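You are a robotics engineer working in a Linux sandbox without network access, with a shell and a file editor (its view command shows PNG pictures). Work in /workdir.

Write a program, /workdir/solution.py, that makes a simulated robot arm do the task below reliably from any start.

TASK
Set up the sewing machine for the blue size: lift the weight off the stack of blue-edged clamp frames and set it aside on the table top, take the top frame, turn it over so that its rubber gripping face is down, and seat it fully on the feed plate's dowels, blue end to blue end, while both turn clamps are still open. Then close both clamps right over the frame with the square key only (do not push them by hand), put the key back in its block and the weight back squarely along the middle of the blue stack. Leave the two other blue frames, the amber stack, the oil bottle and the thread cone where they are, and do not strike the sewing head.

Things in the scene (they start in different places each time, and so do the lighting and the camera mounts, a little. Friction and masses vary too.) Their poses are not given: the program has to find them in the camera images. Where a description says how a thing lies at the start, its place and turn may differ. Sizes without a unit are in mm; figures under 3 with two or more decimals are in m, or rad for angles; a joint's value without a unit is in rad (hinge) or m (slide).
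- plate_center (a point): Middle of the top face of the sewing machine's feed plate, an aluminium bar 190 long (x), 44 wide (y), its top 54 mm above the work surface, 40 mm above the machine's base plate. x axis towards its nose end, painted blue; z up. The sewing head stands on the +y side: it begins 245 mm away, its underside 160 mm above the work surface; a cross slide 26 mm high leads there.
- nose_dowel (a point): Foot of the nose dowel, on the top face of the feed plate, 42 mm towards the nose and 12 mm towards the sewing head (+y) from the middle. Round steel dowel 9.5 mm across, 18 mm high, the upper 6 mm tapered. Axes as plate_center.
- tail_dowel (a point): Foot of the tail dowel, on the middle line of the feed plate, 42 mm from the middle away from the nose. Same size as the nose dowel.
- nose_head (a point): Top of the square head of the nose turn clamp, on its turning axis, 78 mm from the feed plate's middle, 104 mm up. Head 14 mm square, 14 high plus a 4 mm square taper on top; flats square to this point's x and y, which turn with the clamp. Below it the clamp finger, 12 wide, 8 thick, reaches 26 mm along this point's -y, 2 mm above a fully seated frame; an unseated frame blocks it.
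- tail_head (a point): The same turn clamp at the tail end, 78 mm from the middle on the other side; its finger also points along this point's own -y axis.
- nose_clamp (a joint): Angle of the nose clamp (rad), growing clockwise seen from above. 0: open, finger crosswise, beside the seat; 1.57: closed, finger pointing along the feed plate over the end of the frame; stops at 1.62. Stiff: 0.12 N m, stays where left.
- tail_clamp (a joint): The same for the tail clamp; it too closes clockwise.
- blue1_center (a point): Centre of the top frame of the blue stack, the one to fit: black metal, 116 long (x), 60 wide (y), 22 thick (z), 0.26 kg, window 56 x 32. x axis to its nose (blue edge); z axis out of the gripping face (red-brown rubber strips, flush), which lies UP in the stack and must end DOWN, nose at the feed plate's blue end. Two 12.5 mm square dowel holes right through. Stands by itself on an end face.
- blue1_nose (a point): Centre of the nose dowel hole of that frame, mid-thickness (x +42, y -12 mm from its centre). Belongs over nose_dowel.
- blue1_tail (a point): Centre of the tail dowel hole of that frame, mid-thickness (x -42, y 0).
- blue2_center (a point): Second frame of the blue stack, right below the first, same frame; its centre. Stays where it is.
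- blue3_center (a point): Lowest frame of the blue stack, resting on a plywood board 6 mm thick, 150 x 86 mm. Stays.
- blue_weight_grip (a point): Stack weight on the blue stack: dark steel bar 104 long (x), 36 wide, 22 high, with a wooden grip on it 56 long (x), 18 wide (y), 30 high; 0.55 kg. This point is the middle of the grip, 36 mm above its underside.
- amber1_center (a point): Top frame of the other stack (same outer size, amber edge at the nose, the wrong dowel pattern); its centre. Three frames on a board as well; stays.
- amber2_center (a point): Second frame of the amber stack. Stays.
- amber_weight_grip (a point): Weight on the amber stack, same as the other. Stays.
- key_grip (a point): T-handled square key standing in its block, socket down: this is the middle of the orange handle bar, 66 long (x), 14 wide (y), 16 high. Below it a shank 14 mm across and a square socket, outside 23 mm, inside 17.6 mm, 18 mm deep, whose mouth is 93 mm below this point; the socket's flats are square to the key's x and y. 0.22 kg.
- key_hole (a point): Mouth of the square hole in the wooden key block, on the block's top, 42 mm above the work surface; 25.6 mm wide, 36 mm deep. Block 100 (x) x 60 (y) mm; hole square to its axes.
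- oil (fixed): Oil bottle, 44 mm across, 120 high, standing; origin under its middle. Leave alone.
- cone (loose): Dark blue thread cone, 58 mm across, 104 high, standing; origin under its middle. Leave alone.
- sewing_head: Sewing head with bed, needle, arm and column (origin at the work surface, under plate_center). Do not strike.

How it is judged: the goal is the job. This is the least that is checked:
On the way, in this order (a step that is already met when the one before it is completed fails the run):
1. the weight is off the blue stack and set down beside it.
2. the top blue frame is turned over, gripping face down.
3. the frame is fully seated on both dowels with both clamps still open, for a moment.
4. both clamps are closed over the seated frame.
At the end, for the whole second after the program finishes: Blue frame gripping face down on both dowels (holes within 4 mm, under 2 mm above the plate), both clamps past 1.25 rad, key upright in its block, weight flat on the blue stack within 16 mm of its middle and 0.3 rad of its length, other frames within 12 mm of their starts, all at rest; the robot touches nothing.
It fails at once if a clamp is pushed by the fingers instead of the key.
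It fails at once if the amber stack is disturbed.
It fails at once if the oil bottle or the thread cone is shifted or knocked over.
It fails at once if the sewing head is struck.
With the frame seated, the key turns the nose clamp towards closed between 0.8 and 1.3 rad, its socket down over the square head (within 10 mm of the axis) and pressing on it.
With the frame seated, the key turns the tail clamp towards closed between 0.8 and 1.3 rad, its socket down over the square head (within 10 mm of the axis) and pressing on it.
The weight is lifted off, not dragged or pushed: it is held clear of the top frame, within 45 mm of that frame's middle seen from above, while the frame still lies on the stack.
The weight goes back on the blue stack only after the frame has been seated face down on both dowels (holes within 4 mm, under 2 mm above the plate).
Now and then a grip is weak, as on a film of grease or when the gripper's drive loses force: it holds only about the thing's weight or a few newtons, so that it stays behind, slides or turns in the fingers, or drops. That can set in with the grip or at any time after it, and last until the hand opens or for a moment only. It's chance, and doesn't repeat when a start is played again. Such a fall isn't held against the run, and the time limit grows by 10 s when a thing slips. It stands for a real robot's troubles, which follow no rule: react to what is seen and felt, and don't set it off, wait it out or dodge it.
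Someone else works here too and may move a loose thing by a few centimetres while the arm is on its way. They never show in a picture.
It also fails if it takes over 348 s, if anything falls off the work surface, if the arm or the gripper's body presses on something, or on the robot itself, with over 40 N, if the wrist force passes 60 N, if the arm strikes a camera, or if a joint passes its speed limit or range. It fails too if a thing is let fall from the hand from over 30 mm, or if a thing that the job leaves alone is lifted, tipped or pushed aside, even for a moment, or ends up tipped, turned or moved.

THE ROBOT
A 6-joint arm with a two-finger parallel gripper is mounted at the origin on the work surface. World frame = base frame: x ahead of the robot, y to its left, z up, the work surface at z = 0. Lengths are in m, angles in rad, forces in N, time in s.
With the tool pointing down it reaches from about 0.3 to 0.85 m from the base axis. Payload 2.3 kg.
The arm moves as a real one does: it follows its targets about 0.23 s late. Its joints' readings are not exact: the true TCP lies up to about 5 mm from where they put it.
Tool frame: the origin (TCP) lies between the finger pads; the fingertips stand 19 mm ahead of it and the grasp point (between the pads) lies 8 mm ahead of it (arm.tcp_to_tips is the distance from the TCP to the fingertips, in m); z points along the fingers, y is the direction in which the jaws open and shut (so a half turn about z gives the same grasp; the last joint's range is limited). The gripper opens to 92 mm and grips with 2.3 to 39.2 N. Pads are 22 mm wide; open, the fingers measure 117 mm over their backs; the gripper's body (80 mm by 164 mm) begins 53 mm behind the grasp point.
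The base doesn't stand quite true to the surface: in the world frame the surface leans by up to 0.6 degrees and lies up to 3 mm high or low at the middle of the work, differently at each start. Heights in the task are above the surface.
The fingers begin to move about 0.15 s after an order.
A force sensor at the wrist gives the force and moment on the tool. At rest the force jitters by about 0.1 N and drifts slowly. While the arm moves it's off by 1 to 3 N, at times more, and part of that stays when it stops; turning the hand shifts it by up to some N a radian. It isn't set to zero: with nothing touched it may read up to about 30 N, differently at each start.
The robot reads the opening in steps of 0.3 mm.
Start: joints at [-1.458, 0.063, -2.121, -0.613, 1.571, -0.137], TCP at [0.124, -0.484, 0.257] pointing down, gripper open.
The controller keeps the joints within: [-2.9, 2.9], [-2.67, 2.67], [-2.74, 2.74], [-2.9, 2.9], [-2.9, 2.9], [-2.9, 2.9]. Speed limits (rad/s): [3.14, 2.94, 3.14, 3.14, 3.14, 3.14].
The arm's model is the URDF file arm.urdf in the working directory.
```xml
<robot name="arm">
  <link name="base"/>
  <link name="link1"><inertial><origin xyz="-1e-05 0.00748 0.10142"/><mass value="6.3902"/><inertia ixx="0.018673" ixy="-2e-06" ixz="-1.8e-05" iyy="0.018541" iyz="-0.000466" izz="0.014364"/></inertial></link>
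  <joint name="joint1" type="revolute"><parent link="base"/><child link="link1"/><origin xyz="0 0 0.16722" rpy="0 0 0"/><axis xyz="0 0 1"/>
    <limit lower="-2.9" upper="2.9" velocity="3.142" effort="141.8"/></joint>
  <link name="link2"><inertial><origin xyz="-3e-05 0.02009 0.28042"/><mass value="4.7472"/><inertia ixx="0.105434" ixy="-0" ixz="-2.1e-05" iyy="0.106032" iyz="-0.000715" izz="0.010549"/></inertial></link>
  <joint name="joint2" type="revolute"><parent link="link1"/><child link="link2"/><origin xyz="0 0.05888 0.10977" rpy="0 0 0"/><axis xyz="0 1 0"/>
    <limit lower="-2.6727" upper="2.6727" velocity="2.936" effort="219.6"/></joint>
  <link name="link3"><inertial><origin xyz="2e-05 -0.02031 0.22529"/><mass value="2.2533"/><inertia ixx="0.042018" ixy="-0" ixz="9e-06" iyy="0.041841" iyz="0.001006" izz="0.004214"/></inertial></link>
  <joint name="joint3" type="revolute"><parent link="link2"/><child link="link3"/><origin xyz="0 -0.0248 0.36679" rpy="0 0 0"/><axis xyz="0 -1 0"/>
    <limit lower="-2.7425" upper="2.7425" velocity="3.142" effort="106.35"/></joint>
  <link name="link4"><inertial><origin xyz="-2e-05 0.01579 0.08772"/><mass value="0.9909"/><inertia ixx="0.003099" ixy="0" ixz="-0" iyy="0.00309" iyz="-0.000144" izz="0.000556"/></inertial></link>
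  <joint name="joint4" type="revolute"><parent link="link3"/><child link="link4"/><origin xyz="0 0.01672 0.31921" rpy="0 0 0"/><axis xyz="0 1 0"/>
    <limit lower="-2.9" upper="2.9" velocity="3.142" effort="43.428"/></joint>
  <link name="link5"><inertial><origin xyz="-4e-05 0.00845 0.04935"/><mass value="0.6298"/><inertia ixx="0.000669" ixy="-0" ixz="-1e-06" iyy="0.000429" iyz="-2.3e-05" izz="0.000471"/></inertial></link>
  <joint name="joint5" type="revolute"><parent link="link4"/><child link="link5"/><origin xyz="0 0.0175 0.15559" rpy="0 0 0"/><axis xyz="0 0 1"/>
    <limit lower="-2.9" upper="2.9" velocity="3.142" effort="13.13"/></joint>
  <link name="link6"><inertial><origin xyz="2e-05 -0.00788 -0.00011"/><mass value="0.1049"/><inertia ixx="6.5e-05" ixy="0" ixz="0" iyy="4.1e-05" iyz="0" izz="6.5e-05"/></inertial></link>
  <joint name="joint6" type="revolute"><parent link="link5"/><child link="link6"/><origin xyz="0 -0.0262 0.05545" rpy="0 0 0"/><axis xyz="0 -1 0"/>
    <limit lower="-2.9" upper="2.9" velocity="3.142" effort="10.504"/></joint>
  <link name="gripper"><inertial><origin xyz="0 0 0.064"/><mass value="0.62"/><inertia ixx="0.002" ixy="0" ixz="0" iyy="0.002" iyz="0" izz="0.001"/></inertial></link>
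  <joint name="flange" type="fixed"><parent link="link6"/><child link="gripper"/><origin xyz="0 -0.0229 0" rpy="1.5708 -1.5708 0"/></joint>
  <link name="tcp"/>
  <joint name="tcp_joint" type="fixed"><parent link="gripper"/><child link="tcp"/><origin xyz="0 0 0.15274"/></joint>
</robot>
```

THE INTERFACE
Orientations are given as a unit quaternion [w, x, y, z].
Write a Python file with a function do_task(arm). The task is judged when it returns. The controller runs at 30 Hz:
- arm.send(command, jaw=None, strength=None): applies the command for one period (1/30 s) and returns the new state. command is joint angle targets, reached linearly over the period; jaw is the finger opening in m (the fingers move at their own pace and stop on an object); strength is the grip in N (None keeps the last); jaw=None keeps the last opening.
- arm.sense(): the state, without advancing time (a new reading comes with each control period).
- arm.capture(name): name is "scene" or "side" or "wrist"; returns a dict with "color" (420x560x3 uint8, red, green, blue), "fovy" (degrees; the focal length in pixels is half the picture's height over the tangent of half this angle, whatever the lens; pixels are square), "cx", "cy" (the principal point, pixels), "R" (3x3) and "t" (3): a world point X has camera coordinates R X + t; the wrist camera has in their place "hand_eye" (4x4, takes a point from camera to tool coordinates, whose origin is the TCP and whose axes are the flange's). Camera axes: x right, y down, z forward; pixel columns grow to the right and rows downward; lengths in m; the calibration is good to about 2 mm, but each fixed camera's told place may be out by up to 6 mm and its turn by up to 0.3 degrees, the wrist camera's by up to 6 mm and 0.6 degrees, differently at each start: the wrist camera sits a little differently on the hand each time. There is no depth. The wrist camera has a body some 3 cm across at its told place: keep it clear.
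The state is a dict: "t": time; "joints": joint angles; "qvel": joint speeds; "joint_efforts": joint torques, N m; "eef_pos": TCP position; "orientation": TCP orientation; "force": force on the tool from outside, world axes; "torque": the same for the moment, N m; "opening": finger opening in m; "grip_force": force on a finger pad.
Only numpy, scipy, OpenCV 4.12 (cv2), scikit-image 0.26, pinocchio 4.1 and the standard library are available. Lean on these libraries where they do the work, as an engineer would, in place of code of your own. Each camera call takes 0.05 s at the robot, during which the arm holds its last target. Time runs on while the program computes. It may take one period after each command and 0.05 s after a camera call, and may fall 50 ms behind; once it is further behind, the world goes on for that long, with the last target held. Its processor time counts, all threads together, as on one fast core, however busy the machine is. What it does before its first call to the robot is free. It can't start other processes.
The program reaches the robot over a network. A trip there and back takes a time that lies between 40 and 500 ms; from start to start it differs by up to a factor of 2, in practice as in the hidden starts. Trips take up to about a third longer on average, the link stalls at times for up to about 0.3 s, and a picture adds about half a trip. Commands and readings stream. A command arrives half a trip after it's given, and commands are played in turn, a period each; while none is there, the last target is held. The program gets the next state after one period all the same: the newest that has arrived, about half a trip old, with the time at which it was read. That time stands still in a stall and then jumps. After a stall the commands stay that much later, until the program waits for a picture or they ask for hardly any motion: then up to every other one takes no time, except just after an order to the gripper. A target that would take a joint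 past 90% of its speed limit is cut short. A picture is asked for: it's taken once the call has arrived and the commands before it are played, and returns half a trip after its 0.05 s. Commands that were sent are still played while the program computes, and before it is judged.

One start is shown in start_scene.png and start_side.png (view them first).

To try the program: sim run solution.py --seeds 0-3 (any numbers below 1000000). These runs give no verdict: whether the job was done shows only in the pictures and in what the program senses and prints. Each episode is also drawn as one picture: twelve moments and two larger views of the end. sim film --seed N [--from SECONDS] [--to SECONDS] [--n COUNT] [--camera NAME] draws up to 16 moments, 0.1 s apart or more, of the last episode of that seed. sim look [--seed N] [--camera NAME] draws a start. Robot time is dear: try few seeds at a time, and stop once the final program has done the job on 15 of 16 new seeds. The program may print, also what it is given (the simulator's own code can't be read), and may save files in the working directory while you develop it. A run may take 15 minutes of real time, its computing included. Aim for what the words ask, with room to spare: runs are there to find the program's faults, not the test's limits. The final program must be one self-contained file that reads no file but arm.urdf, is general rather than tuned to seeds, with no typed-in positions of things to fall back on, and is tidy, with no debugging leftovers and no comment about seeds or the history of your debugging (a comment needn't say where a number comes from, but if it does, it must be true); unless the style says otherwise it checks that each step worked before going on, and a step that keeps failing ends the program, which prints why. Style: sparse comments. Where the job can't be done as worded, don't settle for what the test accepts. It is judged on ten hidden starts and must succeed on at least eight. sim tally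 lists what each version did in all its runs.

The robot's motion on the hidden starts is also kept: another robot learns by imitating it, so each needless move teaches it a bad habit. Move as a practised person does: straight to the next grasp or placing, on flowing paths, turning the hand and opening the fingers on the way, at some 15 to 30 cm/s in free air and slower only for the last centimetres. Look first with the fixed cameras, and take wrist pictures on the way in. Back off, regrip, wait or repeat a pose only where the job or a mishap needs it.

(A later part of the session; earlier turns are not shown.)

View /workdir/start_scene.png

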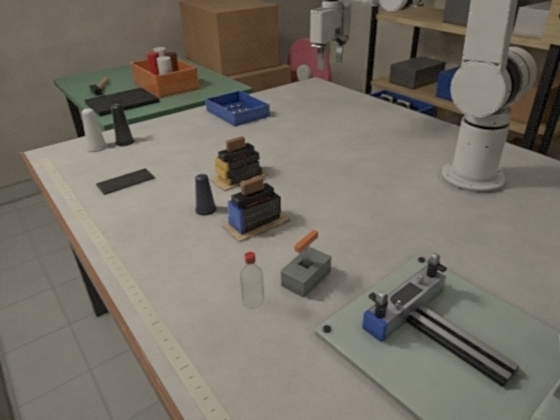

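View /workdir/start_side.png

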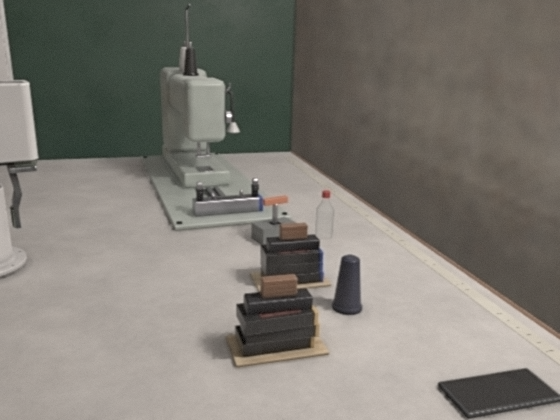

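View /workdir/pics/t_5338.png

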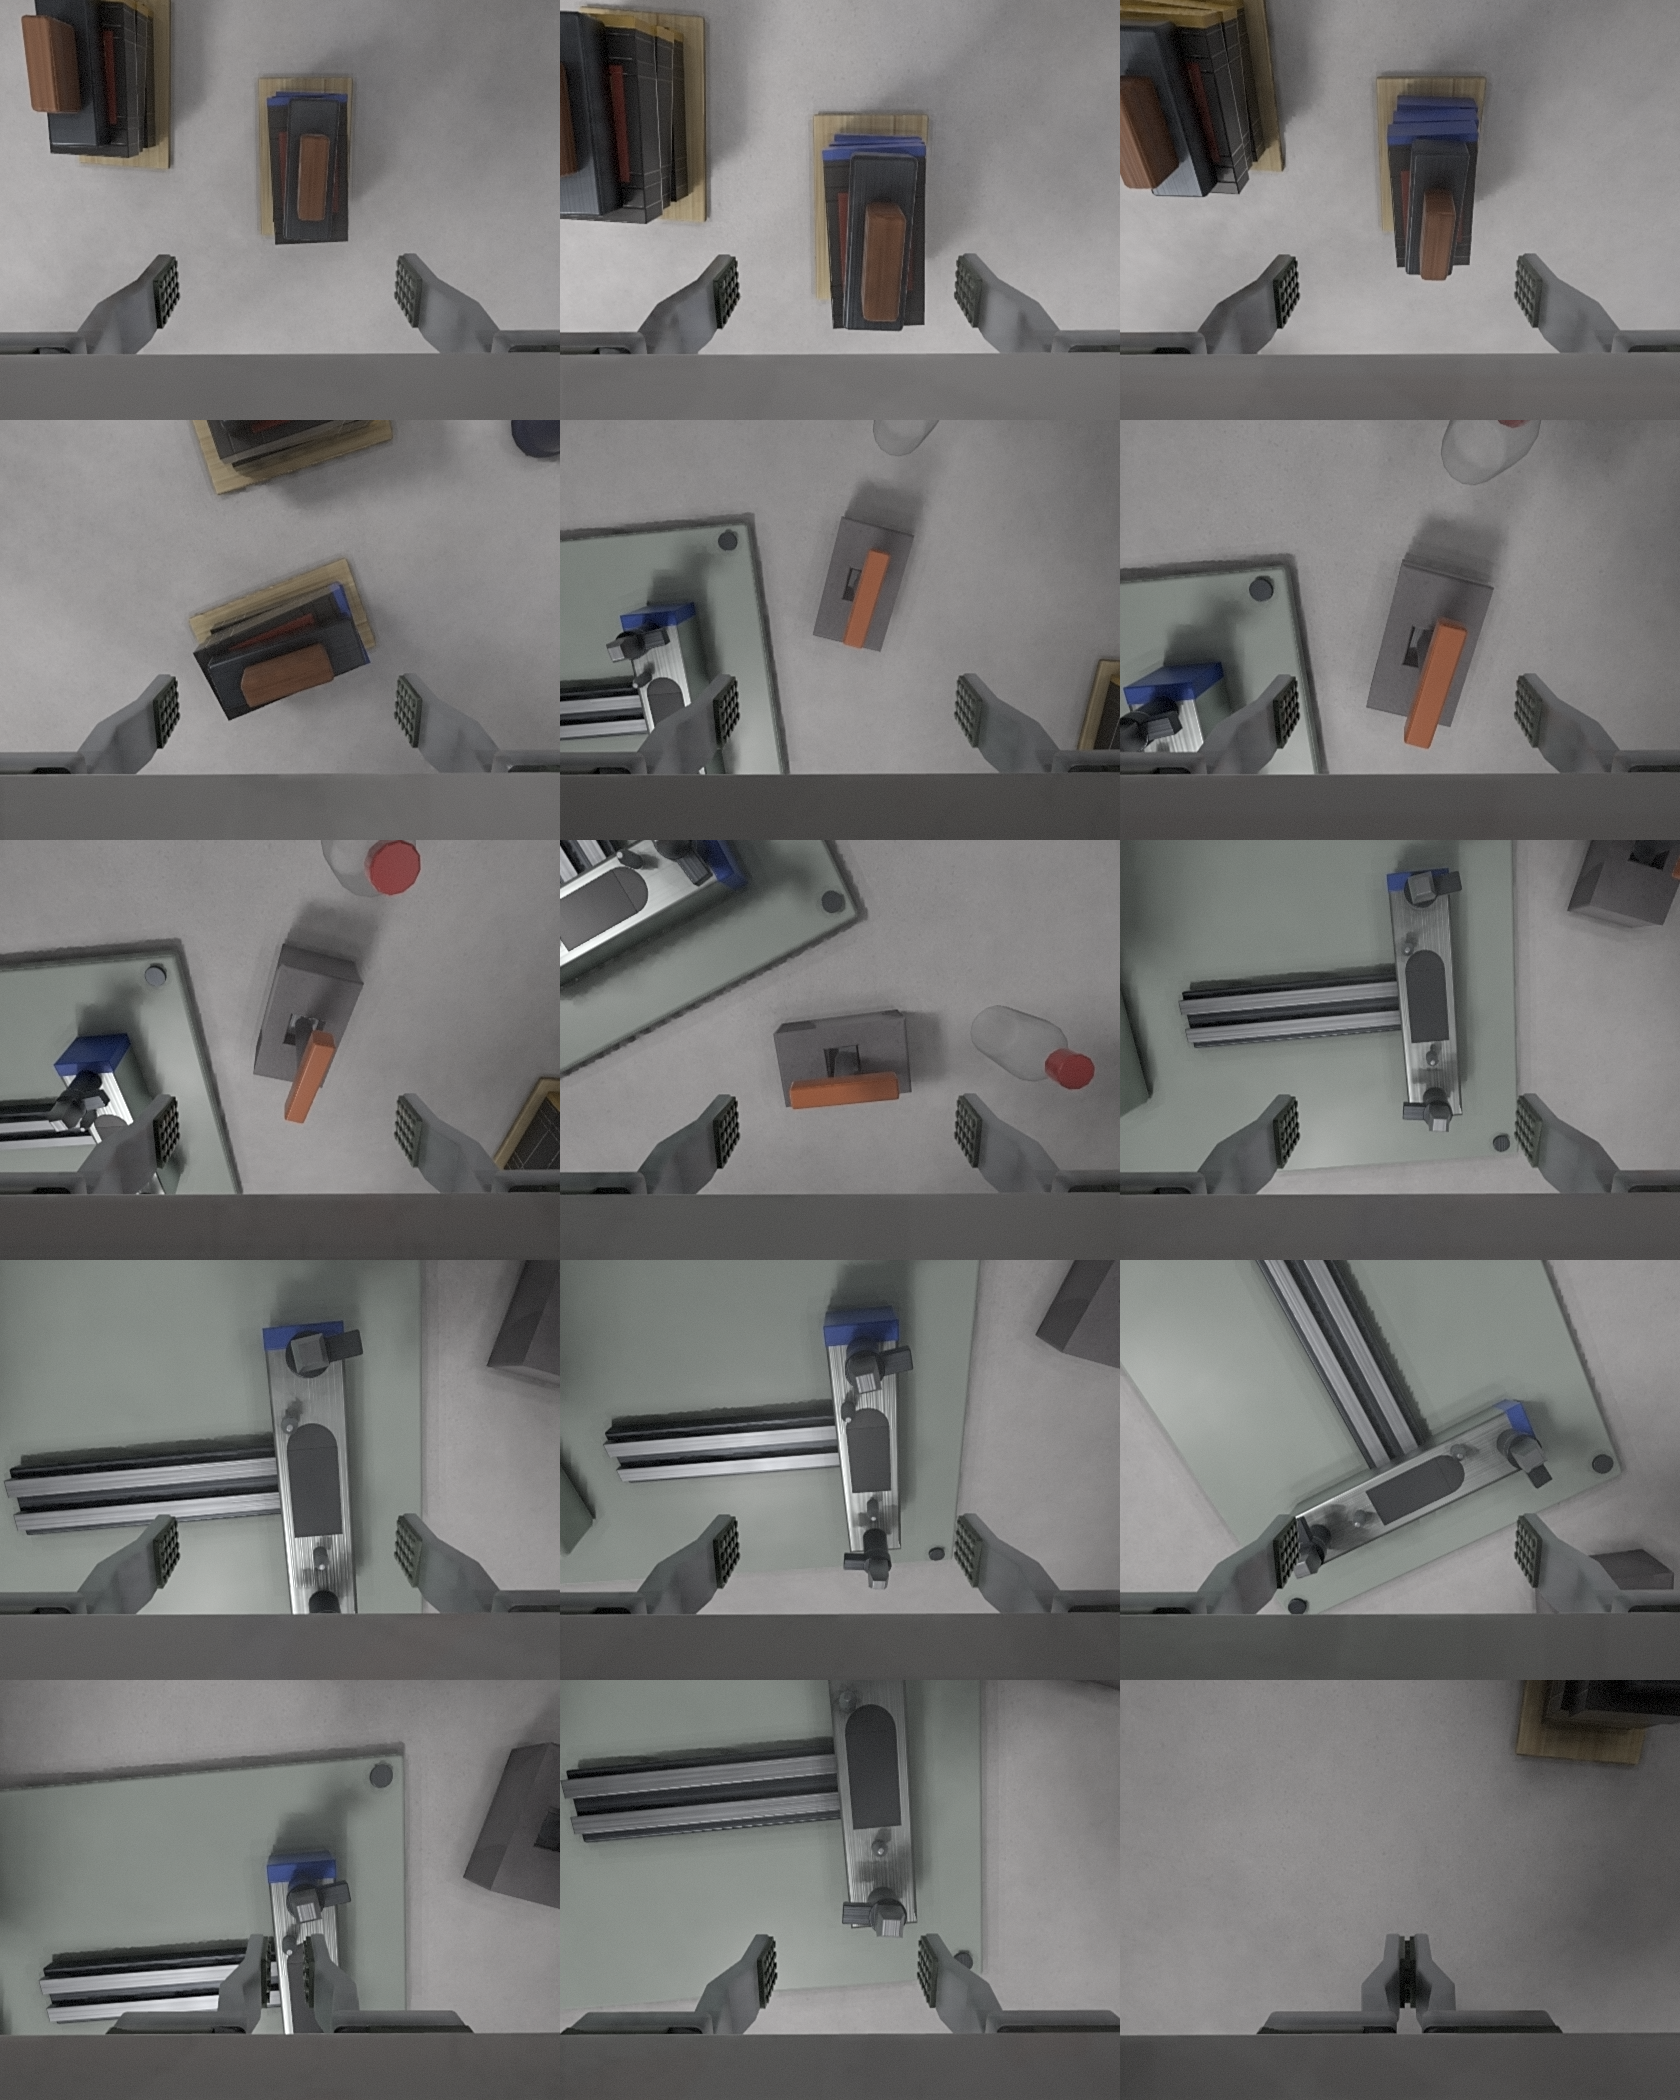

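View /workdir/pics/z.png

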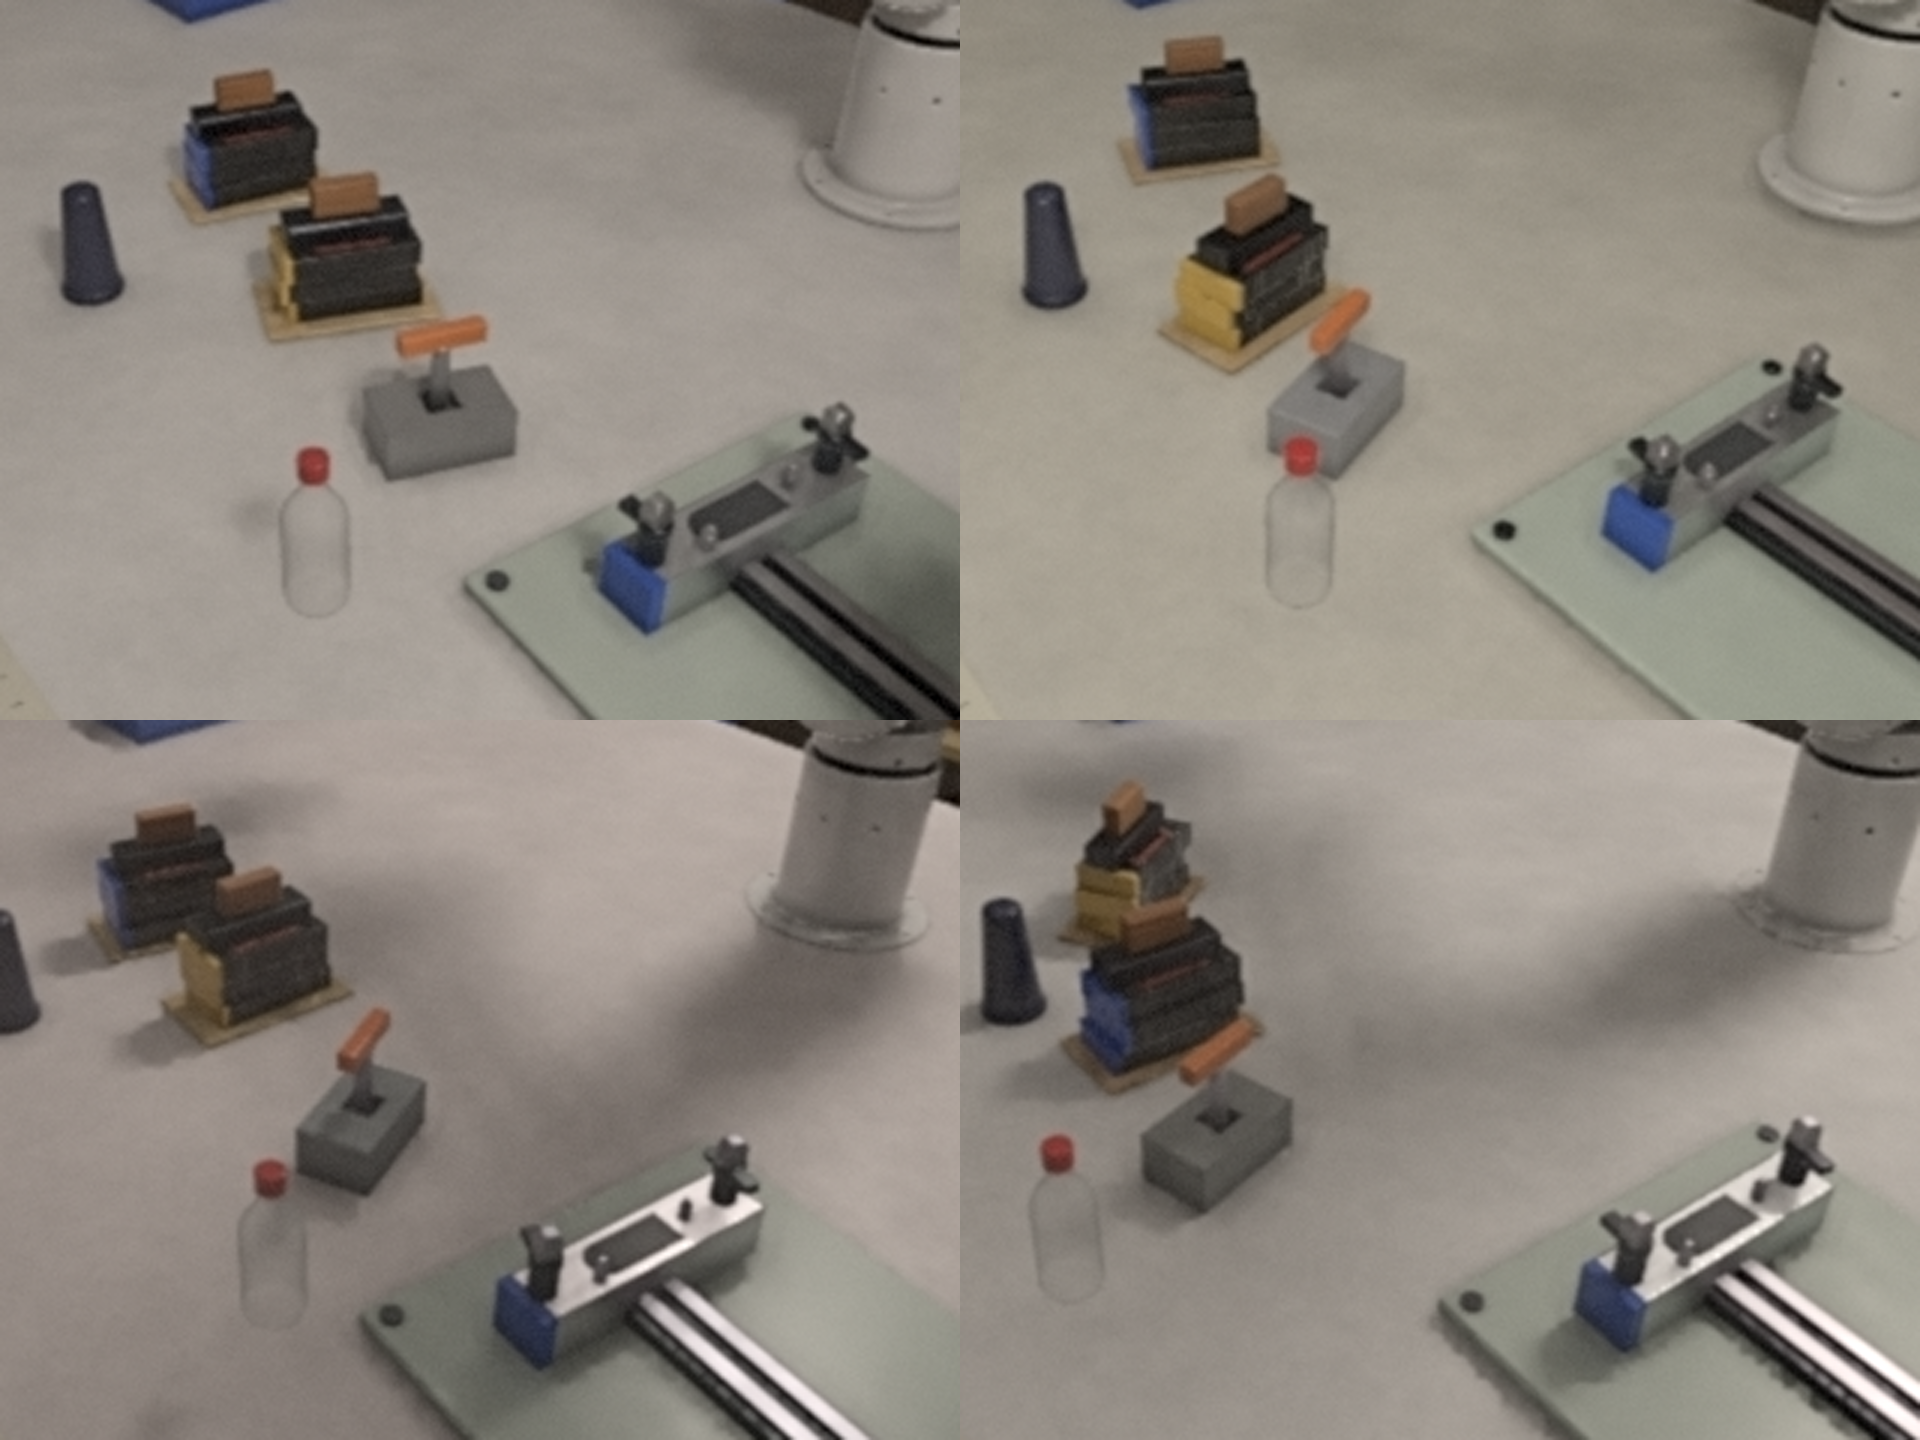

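```bash
cd /workdir; cat > dev/m4.py <<'E'
import pickle,glob,cv2,numpy as np,sys
sys.path.insert(0,'dev')
from tour import fk
np.set_printoptions(precision=4,suppress=True,linewidth=160)
d=pickle.load(open('data/t_5338.pkl','rb'))
L=d['log']
for i in list(range(0,130,4)):
    c,s=L[i];print(i,round(s['t'],3),fk(c)[:3,3],s['eef_pos'],s['force'].round(2),s['torque'].round(3))
for s in d['shots']:
    st=s['state'];j=max(i for i,(c,x) in enumerate(L) if x['t']<st['t']);print((st['joints']-L[j][0])*1000,st['force'],st['opening'],st['grip_force'],(fk(st['joints'])[:3,3]-st['eef_pos'])*1000)
S=d['shots']
a=cv2.resize(S[1]['color'][230:370,60:500],None,fx=4,fy=4,interpolation=cv2.INTER_CUBIC)
b=cv2.resize(S[9]['color'][40:360,200:420],None,fx=4,fy=4,interpolation=cv2.INTER_CUBIC)
c=cv2.resize(S[1]['color'][30:350,200:420],None,fx=4,fy=4,interpolation=cv2.INTER_CUBIC)
cv2.imwrite('pics/z.png',np.vstack([a,np.hstack([b,c])])[...,::-1])
G=[pickle.load(open(f,'rb'))['wrist']['color'][235:375] for f in sorted(glob.glob('data/g*'))]
cv2.imwrite('pics/z2.png',np.hstack([np.vstack(G[:4]),np.vstack(G[4:])])[...,::-1])
for g in G:
    g=cv2.GaussianBlur(g.astype('f4').mean(2),(0,0),1);gy=np.abs(np.diff(g,axis=0))[100:,160:410]
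    r=gy.argmax(0);print(r[::30]+335)
E
python dev/m4.py
```

View /workdir/pics/z.png

View /workdir/pics/z2.png

```text
0 1.583 [ 0.1236 -0.484   0.2567] [ 0.1236 -0.484   0.2567] [ 0.68 -4.98 -2.12] [0.016 0.001 0.013]
4 1.742 [ 0.1264 -0.4839  0.2565] [ 0.1236 -0.484   0.2567] [ 0.7  -4.99 -2.19] [ 0.013 -0.01   0.014]
8 1.867 [ 0.138  -0.4835  0.256 ] [ 0.1236 -0.484   0.2567] [ 0.62 -4.78 -2.16] [ 0.014 -0.003  0.023]
12 2.017 [ 0.1614 -0.4818  0.2548] [ 0.1236 -0.484   0.2567] [ 0.78 -4.82 -2.12] [ 0.011 -0.001  0.02 ]
16 2.117 [ 0.1964 -0.4771  0.2529] [ 0.1236 -0.484   0.2567] [ 0.73 -4.9  -2.24] [ 0.021 -0.006  0.02 ]
20 2.275 [ 0.2401 -0.4677  0.2502] [ 0.1256 -0.4835  0.2562] [ 0.91 -4.65 -1.93] [0.02  0.01  0.015]
24 2.408 [ 0.288  -0.4525  0.2469] [ 0.1345 -0.483   0.2556] [ 0.46 -5.04 -2.  ] [0.02  0.026 0.008]
28 2.55 [ 0.3345 -0.4326  0.2433] [ 0.1548 -0.4822  0.255 ] [ 0.41 -4.53 -2.65] [0.007 0.03  0.012]
32 2.683 [ 0.3745 -0.411   0.2398] [ 0.1846 -0.4787  0.2533] [ 0.61 -5.49 -1.52] [ 0.005  0.036 -0.006]
36 2.817 [ 0.4044 -0.3918  0.2369] [ 0.2237 -0.4715  0.251 ] [ 0.2  -5.14 -1.11] [-0.     0.01  -0.007]
40 2.925 [ 0.4229 -0.3784  0.235 ] [ 0.2599 -0.4618  0.2485] [ 0.43 -4.74 -1.71] [-0.005  0.011 -0.016]
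44 3.083 [ 0.431  -0.3721  0.2341] [ 0.3141 -0.4418  0.2444] [ 1.19 -4.39 -3.13] [ 0.006 -0.012 -0.04 ]
48 3.208 [ 0.4324 -0.3711  0.234 ] [ 0.3523 -0.4233  0.2411] [ 2.43 -4.33 -3.91] [-0.001 -0.012 -0.043]
52 3.333 [ 0.4324 -0.3711  0.234 ] [ 0.384  -0.4049  0.2381] [ 0.9  -3.74 -3.12] [ 0.018 -0.011 -0.049]
56 3.475 [ 0.4324 -0.3711  0.234 ] [ 0.4098 -0.3875  0.2355] [ 1.89 -3.39 -2.27] [ 0.02  -0.012 -0.035]
60 4.208 [ 0.4324 -0.3711  0.234 ] [ 0.4321 -0.3713  0.234 ] [ 1.16 -3.69 -2.35] [ 0.011  0.026 -0.058]
64 4.342 [ 0.4346 -0.3715  0.2293] [ 0.4323 -0.3712  0.234 ] [ 1.07 -3.62 -2.34] [-0.002  0.026 -0.06 ]
68 4.483 [ 0.4416 -0.3724  0.2138] [ 0.4323 -0.3711  0.234 ] [ 0.97 -3.6  -2.27] [ 0.006  0.021 -0.056]
72 4.608 [ 0.4509 -0.3726  0.1912] [ 0.4324 -0.3711  0.234 ] [ 0.95 -3.57 -2.44] [ 0.007  0.025 -0.042]
76 4.733 [ 0.4585 -0.3719  0.1707] [ 0.4326 -0.3712  0.2339] [ 0.96 -3.6  -2.15] [ 0.006  0.029 -0.056]
80 4.883 [ 0.462  -0.3712  0.1602] [ 0.4353 -0.3719  0.23  ] [ 0.98 -3.8  -1.75] [-0.     0.032 -0.045]
84 5.017 [ 0.4624 -0.3711  0.159 ] [ 0.4411 -0.3728  0.2174] [ 0.92 -4.   -1.44] [ 0.008  0.018 -0.05 ]
88 5.142 [ 0.4624 -0.3711  0.159 ] [ 0.4477 -0.3733  0.201 ] [ 1.38 -3.93 -1.73] [ 0.003  0.018 -0.049]
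92 5.267 [ 0.4624 -0.3711  0.159 ] [ 0.4542 -0.3729  0.1831] [ 1.37 -3.52 -2.84] [ 0.013  0.004 -0.051]
96 6.017 [ 0.4626 -0.3712  0.1591] [ 0.4624 -0.3712  0.1594] [ 0.96 -3.51 -2.26] [-0.     0.02  -0.061]
100 6.125 [ 0.4674 -0.3728  0.1607] [ 0.4624 -0.3712  0.1592] [ 1.04 -3.58 -2.19] [ 0.013  0.02  -0.057]
104 6.267 [ 0.4784 -0.3754  0.167 ] [ 0.4624 -0.3711  0.1591] [ 0.82 -3.57 -2.17] [ 0.001  0.017 -0.054]
108 6.408 [ 0.4906 -0.3757  0.1798] [ 0.4624 -0.3711  0.1591] [ 0.77 -3.67 -2.11] [ 0.003  0.027 -0.052]
112 6.542 [ 0.4988 -0.3734  0.1946] [ 0.4622 -0.3706  0.1582] [ 0.75 -3.32 -2.29] [ 0.009  0.036 -0.045]
116 6.675 [ 0.502  -0.3714  0.203 ] [ 0.4657 -0.3716  0.1588] [ 0.52 -3.95 -2.44] [-0.002  0.01  -0.049]
120 6.792 [ 0.5024 -0.3711  0.204 ] [ 0.4729 -0.3738  0.1627] [ 0.6  -3.66 -3.13] [-0.01  -0.013 -0.056]
124 6.95 [ 0.5024 -0.3711  0.204 ] [ 0.4853 -0.3758  0.1733] [ 0.29 -3.54 -2.31] [-0.019 -0.085 -0.048]
128 7.083 [ 0.5024 -0.3711  0.204 ] [ 0.4948 -0.3751  0.1858] [ 1.37 -3.56 -2.11] [-0.011 -0.129 -0.044]
[-0.772  -0.2782 -0.1903  0.061   0.0075  0.2126] [ 1.111  -3.5996 -2.2592] 0.091787 0.0 [ 0.      0.0006 -0.    ]
[-0.1929 -1.3493  0.0872  0.4258  0.0011 -0.0913] [ 0.9967 -3.6137 -2.2694] 0.091787 0.0 [ 0.      0.0006 -0.    ]
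[-0.4811 -0.2626 -1.5443 -1.4416  0.3914 -0.2318] [ 1.3631 -3.9082 -2.3321] 0.091787 0.0 [0.     0.0006 0.    ]
[ 0.1634  0.2065  0.3647  0.2761 -0.1063  0.3603] [ 0.4028 -2.9838 -2.1996] 0.091787 0.0 [-0.0005  0.0002  0.    ]
[-0.4027 -0.0854 -0.1261 -0.1021 -0.0042 -0.2422] [ 1.2352 -3.5632 -2.4394] 0.091787 0.0 [ 0.      0.0006 -0.    ]
[ 0.0327 -1.8066 -0.2382  0.4627 -0.0021  0.0003] [ 1.1129 -3.6194 -2.3314] 0.091787 0.0 [-0.      0.0006 -0.    ]
[-0.003  -0.5501 -1.2807 -1.1723  0.1509 -0.001 ] [ 1.3671 -3.5877 -2.6516] 0.091787 0.0 [0.     0.0006 0.    ]
[ 0.0909  0.3965  0.6554  0.4225 -0.0945  0.4541] [ 0.1872 -3.0851 -2.3009] 0.091787 0.0 [-0.0005  0.0002  0.    ]
[-0.2686  0.2164  0.2084  0.015  -0.0078 -0.3307] [ 1.3722 -3.5197 -2.0398] 0.091787 0.0 [-0.      0.0006 -0.    ]
[ 0.1772 -1.8864 -0.2168  0.501  -0.0142  0.0712] [ 1.2102 -3.5808 -2.3486] 0.091787 0.0 [-0.      0.0006  0.    ]
[ 0.1608 -0.2971 -1.4177 -1.5176 -0.1154  0.0815] [ 1.5105 -3.7036 -2.6669] 0.091787 0.0 [-0.      0.0006 -0.    ]
[-0.3376  0.6275  1.1233  1.0063  0.1858  1.1948] [ 0.422  -2.9303 -2.0775] 0.091787 0.0 [-0.0005  0.0002  0.    ]
[ 0.1588 -0.3731 -0.4034 -0.2999  0.0016 -0.5812] [ 0.9998 -3.6922 -2.031 ] 0.013939 0.0 [-0.      0.0006  0.    ]
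[-0.4388  1.4183  1.5908  0.5589  0.0044 -0.0926] [ 0.9757 -3.7469 -1.941 ] 0.059963999999999996 0.0 [ 0.      0.0006 -0.    ]
[ 0.6754  0.305   0.3927  0.0488 -0.126   0.1744] [ 0.9758 -3.6476 -1.906 ] 0.000526 0.0 [-0.      0.0006 -0.    ]
[357 357 357 357 357 358 358 358 358]
[354 354 354 353 353 353 353 353 353]
[347 347 347 346 346 346 346 346 346]
[361 361 361 360 361 361 360 360 359]
[368 347 372 343 369 368 362 371 370]
[364 335 372 364 368 350 372 358 349]
[356 355 355 355 355 355 354 354 354]
[345 345 344 344 344 344 344 344 343]
```

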